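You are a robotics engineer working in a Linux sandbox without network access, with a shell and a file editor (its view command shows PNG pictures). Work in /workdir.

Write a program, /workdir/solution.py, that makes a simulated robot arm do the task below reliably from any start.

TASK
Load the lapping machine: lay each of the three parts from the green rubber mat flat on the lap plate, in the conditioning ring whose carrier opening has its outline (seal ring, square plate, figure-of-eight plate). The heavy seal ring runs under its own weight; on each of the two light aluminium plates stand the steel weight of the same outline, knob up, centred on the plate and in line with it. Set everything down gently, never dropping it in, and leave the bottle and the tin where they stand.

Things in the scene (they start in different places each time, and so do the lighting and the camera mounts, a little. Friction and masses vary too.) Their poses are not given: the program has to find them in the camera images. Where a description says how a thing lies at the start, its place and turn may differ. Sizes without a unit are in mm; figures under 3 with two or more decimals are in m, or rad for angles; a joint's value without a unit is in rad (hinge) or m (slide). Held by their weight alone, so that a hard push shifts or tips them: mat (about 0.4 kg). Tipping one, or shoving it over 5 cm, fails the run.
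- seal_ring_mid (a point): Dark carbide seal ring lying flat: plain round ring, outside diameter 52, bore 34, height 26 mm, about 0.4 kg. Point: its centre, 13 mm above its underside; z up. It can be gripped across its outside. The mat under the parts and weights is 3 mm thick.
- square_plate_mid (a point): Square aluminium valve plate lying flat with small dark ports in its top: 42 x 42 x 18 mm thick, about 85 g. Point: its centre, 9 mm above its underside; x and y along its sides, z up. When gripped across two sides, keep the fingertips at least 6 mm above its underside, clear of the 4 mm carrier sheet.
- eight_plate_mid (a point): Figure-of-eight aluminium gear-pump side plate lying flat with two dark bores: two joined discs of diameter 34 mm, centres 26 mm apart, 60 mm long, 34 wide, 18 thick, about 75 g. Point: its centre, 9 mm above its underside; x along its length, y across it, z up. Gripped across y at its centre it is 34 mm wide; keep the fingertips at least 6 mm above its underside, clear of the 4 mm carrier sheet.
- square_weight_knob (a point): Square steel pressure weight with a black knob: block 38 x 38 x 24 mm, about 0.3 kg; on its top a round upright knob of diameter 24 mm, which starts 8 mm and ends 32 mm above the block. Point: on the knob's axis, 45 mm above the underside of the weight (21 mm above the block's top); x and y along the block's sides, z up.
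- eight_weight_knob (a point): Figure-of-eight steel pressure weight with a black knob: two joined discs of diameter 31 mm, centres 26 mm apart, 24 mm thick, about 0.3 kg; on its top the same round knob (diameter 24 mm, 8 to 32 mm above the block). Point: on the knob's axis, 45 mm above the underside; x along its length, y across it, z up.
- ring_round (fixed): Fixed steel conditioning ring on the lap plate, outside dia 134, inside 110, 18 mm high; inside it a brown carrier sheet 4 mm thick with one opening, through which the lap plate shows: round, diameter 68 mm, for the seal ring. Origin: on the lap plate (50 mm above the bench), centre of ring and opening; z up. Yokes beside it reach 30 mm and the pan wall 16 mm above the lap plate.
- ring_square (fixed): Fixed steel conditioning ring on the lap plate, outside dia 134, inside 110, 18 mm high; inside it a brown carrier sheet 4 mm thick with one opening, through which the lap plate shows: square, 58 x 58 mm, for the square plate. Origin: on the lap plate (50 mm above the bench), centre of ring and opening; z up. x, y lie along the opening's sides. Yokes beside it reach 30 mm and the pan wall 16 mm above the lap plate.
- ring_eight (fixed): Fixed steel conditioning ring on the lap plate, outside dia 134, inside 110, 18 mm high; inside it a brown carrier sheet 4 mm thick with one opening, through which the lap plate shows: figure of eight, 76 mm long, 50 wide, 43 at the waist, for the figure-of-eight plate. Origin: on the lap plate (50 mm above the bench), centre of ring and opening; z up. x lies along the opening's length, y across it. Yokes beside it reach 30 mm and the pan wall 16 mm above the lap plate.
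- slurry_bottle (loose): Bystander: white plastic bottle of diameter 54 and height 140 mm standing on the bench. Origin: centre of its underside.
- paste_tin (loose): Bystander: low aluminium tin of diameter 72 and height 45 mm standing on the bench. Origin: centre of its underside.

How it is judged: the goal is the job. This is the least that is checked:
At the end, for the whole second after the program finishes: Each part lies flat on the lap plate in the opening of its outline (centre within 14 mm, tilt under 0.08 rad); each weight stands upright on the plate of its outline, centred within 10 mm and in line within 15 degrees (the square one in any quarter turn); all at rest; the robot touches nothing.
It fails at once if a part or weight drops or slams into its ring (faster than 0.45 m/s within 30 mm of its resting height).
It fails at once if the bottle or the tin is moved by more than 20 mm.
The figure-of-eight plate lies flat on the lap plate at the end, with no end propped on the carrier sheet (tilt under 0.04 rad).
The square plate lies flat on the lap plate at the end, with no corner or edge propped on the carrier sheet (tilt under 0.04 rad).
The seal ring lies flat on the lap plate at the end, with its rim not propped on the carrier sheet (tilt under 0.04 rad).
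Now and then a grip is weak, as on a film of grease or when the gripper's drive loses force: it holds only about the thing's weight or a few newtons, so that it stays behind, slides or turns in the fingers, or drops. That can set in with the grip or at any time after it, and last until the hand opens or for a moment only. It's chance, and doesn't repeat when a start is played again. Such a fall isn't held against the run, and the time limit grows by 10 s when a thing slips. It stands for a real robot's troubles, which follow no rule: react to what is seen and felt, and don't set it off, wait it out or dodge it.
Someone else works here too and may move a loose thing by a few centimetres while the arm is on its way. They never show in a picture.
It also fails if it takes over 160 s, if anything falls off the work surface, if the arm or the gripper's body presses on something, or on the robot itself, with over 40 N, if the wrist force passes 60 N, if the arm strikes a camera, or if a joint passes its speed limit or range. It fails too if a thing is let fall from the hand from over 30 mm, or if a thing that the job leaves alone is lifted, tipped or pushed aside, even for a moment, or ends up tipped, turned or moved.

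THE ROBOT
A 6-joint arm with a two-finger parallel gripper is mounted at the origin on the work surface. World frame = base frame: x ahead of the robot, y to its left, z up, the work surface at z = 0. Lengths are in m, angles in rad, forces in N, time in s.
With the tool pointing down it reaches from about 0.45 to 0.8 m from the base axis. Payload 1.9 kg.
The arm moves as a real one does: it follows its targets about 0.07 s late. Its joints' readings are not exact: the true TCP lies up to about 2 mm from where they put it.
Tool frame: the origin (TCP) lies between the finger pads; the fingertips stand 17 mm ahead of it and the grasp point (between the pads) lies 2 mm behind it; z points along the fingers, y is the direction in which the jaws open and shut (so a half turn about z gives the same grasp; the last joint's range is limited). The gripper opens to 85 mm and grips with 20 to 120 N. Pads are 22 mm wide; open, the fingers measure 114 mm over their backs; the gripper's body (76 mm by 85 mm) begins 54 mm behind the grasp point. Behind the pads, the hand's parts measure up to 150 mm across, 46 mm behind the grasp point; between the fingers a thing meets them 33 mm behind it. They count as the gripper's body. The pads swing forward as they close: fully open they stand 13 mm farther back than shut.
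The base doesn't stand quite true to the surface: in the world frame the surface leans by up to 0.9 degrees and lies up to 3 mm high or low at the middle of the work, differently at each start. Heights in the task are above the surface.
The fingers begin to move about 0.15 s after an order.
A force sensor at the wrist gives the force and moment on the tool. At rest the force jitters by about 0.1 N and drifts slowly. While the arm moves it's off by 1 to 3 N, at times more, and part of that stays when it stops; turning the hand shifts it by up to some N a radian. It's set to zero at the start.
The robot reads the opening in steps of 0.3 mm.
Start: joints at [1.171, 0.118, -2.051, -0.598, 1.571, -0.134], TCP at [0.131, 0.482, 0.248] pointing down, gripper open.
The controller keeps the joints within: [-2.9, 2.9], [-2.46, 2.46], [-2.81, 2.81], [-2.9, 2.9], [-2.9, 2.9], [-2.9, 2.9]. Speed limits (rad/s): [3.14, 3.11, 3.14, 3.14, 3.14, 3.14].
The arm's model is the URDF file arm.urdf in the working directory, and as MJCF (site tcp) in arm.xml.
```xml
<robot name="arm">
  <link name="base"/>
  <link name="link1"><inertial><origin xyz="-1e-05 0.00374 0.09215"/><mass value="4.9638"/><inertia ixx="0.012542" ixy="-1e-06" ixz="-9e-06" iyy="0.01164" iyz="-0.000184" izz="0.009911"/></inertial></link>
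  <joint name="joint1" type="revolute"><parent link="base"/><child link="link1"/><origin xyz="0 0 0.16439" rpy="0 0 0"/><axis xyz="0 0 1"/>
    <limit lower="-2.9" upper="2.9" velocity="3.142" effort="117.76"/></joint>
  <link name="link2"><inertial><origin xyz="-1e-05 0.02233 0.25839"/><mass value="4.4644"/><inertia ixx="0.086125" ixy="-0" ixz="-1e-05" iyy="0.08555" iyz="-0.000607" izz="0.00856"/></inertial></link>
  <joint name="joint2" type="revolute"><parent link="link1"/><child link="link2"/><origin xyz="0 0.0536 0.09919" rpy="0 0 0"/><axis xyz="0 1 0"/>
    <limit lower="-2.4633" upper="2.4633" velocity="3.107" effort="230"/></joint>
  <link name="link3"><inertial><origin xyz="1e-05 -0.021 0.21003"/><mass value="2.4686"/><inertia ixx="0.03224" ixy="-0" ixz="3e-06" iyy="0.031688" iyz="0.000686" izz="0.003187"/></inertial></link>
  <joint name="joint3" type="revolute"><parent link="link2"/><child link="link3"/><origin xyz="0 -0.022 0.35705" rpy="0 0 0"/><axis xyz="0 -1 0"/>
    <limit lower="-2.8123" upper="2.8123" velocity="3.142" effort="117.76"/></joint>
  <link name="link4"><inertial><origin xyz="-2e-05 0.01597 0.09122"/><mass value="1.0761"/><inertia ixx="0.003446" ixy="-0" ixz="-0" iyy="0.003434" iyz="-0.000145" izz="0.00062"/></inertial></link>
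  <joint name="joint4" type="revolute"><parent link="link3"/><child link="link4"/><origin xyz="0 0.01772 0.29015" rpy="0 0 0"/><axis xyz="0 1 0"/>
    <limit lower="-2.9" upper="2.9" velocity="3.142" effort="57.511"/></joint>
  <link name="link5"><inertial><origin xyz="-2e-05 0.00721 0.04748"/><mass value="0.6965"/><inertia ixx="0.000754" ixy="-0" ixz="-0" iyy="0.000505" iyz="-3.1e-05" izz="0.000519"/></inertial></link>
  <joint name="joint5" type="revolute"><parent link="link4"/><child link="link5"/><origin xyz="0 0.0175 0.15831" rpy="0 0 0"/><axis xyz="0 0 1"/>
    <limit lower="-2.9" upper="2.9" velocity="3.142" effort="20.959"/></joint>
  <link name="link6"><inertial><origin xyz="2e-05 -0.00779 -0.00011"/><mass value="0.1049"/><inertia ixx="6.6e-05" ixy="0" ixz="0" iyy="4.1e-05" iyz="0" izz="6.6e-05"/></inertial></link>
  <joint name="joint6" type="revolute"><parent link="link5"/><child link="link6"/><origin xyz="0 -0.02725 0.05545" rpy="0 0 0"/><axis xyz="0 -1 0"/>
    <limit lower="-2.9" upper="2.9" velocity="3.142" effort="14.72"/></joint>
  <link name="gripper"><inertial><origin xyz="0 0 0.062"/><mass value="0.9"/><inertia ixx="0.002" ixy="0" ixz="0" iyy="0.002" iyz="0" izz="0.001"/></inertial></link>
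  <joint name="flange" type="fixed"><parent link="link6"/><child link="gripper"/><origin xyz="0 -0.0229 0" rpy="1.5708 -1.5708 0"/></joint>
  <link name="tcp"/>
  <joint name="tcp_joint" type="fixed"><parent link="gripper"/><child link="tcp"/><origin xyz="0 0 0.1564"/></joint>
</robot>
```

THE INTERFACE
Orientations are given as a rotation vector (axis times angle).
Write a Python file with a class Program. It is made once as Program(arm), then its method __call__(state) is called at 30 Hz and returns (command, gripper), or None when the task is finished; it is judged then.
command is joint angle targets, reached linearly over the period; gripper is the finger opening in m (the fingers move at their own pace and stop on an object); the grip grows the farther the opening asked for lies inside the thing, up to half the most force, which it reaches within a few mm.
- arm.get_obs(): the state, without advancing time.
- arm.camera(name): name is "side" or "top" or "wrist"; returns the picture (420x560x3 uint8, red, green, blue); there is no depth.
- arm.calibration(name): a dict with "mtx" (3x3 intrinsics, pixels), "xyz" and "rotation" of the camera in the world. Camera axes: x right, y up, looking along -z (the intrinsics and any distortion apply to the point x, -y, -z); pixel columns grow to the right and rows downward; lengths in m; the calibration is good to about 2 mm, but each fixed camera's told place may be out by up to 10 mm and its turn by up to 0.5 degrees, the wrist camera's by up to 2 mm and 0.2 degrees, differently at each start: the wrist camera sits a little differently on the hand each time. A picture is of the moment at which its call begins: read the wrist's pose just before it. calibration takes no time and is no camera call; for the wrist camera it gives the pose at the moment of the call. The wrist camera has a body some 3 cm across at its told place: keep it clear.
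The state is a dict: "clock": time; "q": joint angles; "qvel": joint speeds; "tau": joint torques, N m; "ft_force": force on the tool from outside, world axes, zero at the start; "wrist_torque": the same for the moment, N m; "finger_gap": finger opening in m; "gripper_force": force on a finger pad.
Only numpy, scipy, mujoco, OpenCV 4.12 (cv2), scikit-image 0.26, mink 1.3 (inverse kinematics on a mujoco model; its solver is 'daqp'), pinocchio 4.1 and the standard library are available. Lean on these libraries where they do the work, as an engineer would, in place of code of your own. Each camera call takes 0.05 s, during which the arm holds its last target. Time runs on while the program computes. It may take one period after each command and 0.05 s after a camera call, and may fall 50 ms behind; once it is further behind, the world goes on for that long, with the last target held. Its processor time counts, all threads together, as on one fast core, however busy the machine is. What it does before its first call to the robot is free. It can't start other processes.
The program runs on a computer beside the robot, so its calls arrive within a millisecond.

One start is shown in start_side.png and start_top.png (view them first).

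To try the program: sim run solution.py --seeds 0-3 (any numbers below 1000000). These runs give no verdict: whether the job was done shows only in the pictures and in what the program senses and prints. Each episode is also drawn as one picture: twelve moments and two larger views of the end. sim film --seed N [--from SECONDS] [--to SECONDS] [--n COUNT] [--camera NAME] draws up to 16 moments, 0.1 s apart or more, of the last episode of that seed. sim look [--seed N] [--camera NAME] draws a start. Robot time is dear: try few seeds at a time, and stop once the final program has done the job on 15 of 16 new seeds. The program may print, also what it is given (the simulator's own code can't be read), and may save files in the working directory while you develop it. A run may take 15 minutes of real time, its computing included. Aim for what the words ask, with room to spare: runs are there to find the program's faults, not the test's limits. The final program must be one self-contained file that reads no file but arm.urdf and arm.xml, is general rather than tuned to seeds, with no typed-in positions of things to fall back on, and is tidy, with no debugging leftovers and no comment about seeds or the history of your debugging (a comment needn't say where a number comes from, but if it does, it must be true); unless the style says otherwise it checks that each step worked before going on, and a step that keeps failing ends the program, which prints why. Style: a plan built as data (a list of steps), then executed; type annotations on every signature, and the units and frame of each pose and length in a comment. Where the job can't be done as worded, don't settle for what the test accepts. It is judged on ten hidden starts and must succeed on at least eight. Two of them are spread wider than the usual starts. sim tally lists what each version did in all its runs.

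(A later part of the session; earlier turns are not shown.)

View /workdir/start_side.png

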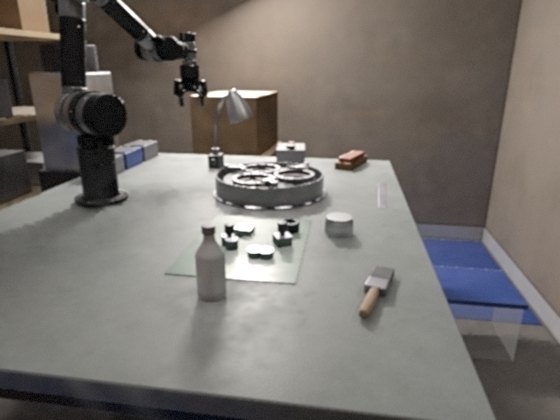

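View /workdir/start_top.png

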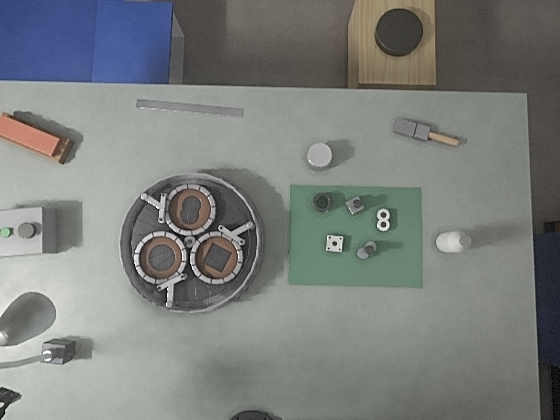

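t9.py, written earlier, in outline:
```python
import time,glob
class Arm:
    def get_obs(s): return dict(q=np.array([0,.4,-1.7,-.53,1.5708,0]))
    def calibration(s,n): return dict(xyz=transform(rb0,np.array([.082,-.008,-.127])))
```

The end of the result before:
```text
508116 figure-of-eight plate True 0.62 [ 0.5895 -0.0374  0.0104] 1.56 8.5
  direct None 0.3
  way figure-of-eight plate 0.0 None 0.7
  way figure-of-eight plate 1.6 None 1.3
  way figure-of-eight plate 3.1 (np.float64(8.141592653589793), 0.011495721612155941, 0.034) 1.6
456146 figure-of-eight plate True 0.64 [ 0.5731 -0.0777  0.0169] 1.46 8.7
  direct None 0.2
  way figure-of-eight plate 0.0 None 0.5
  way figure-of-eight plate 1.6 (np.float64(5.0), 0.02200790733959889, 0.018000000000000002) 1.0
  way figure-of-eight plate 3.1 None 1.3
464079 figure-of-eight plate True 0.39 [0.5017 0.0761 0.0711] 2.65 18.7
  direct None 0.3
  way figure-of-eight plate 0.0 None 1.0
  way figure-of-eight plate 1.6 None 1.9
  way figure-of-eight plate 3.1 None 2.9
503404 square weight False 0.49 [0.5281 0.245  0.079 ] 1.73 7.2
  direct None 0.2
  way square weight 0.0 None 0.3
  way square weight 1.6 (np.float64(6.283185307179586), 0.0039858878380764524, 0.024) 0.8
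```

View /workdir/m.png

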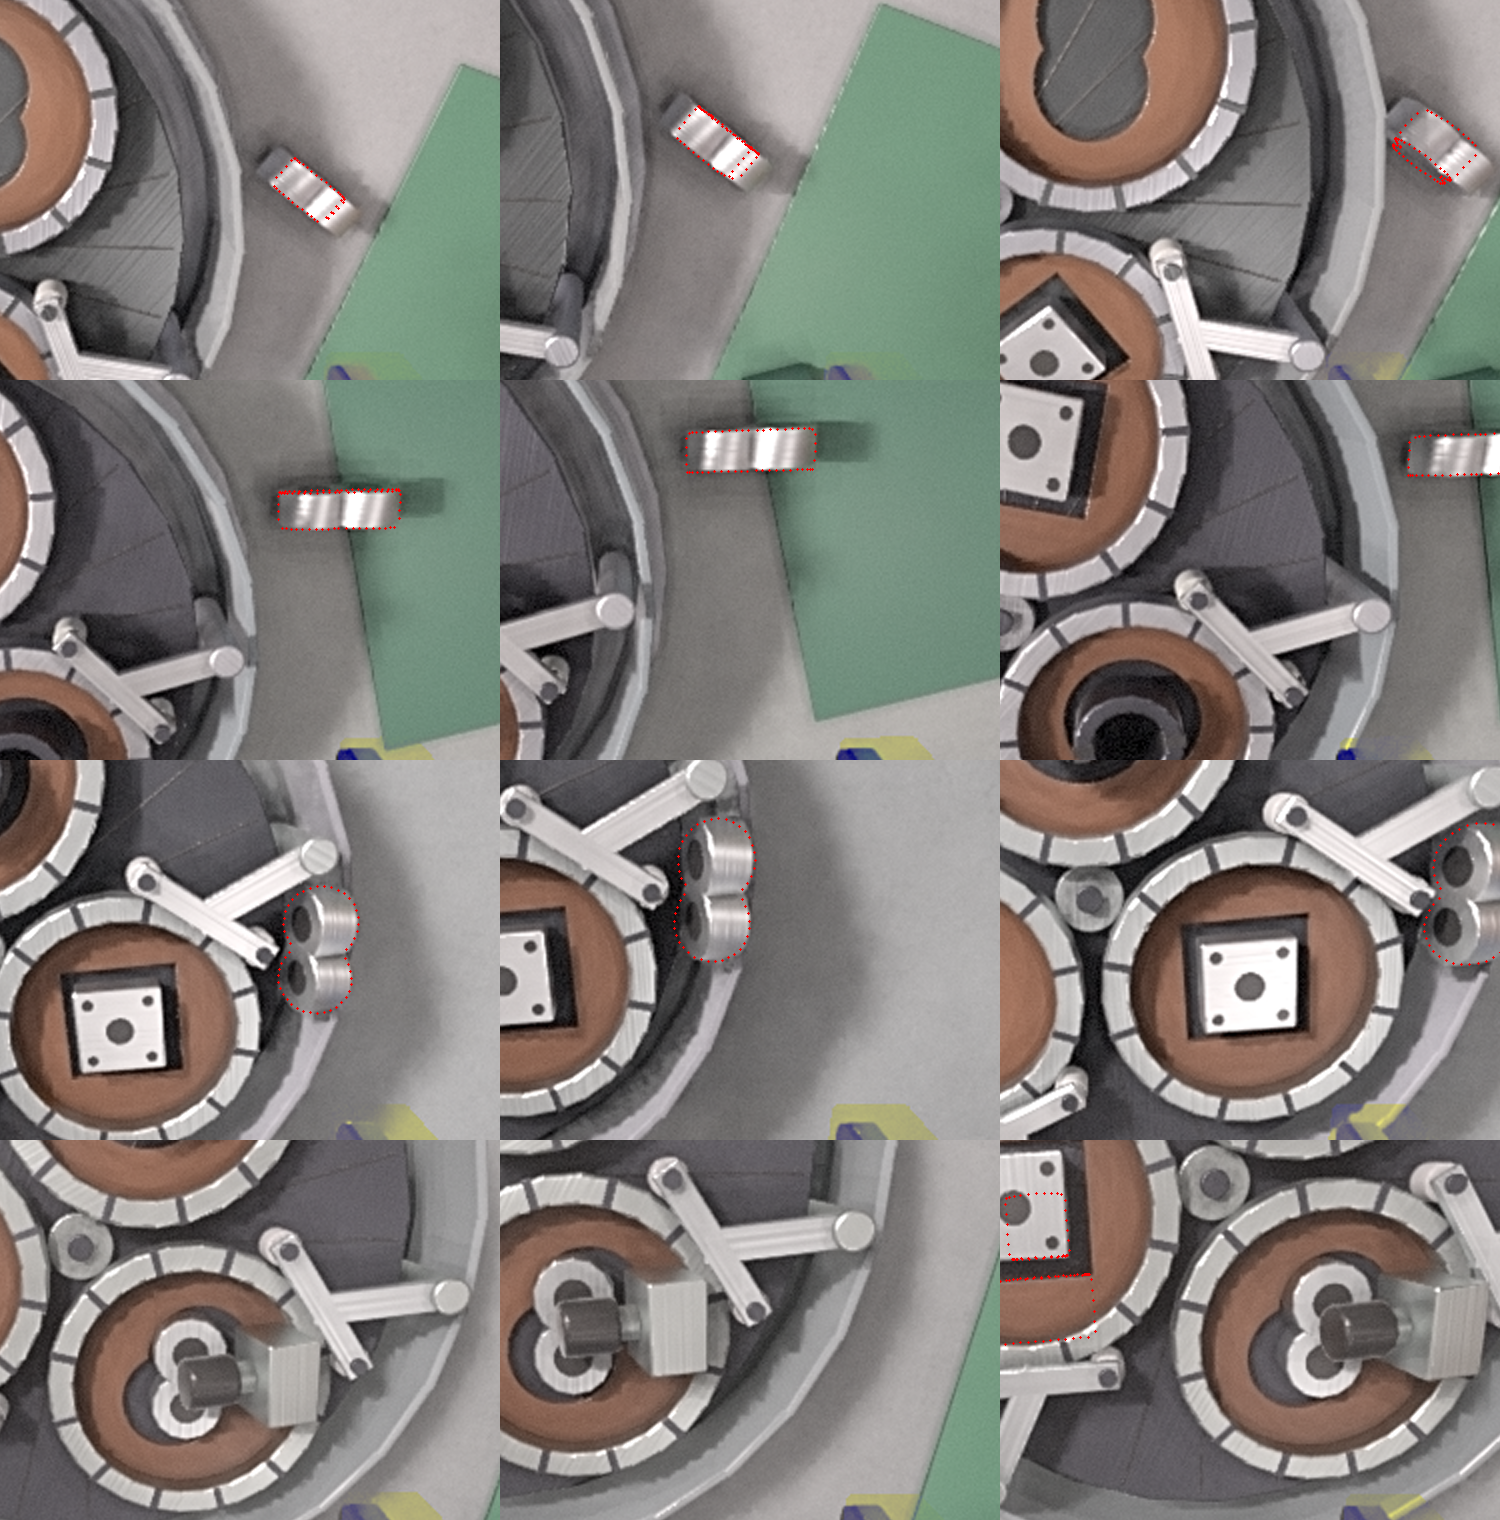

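```bash
cd /workdir; cat > t13.py <<'E'
from t9 import *
out=[]
for tag,i,uv,z,h in ((508116,27,(486,168),.02,.003),(464079,27,(1080-580,750-580),.07,.058),(503404,51,(440,1382-1160),.085,.058)):
    R,V=load(tag);e=[e for e in R['ev'] if e[0]=='rec' and e[2]==i][0];sc=scene_of(R,e);sh=SH[e[1]];sc.lost={sh};vs=V[i:i+3]
    pl=V[i].on_level(np.array([[(uv[0]+270)/2,(uv[1]+200)/2]]),z)[0,:2]+(.005,-.005)
    M=[m for y in np.arange(24)*np.pi/12 for m in candidates(vs,sh,tumbles_of(sh,sc.on_bench(pl,h)@spin(y)),(.025,.025),FREE,1,.002)]
    M.sort(key=lambda m:-m.merit);print(tag)
    for m in M[:6]: print('  ',round(m.merit,2),round(sum(t.weights.sum() for v,t in traces(vs,sh,m.pose))),sh.centre(m.pose),round(tilt_of(m.pose),2),transform(m.pose,sh.hull)[:,2].min().round(3),sc.is_another(vs[0],sh,m.pose))
    out.append(np.hstack([draw(vs[0],[(sh,m.pose)],2)[220:520,560:860] for m in M[:6]]))
cv2.imwrite('m.png',np.vstack(out))
E
OMP_NUM_THREADS=1 python3 t13.py
```

View /workdir/m.png

```text
508116
   0.62 91 [ 0.581  -0.0345  0.0105] 1.56 -0.018 False
   0.61 92 [ 0.5796 -0.0385  0.0068] 1.56 -0.023 False
   0.6 96 [ 0.581  -0.0348  0.0138] 1.58 -0.014 False
   0.45 117 [ 0.5808 -0.0366  0.0316] 1.58 0.005 False
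   0.38 157 [ 0.5892 -0.0323  0.0234] 2.16 -0.001 False
   0.32 150 [ 0.5908 -0.0278  0.0254] 2.01 -0.003 False
464079
   0.39 148 [0.4995 0.0725 0.0632] 2.65 0.046 False
   0.36 157 [0.5034 0.0776 0.0695] 3.13 0.06 False
   0.35 154 [0.503  0.0776 0.0692] 3.0 0.056 False
   0.31 161 [0.5039 0.0785 0.0722] 2.97 0.059 False
   0.3 93 [0.5267 0.0814 0.0813] 1.27 0.05 False
   0.25 155 [0.5265 0.0814 0.0704] 2.95 0.057 False
503404
   0.31 168 [0.5504 0.1003 0.0795] 1.58 0.059 False
   0.26 195 [0.5259 0.0624 0.0689] 2.25 0.042 False
   0.26 156 [0.5535 0.0668 0.0804] 1.43 0.053 False
   0.26 184 [0.5778 0.1123 0.0768] 1.51 0.05 False
   0.24 187 [0.5382 0.1089 0.0797] 2.16 0.054 False
   0.24 154 [0.5525 0.0676 0.0861] 1.41 0.059 False
```

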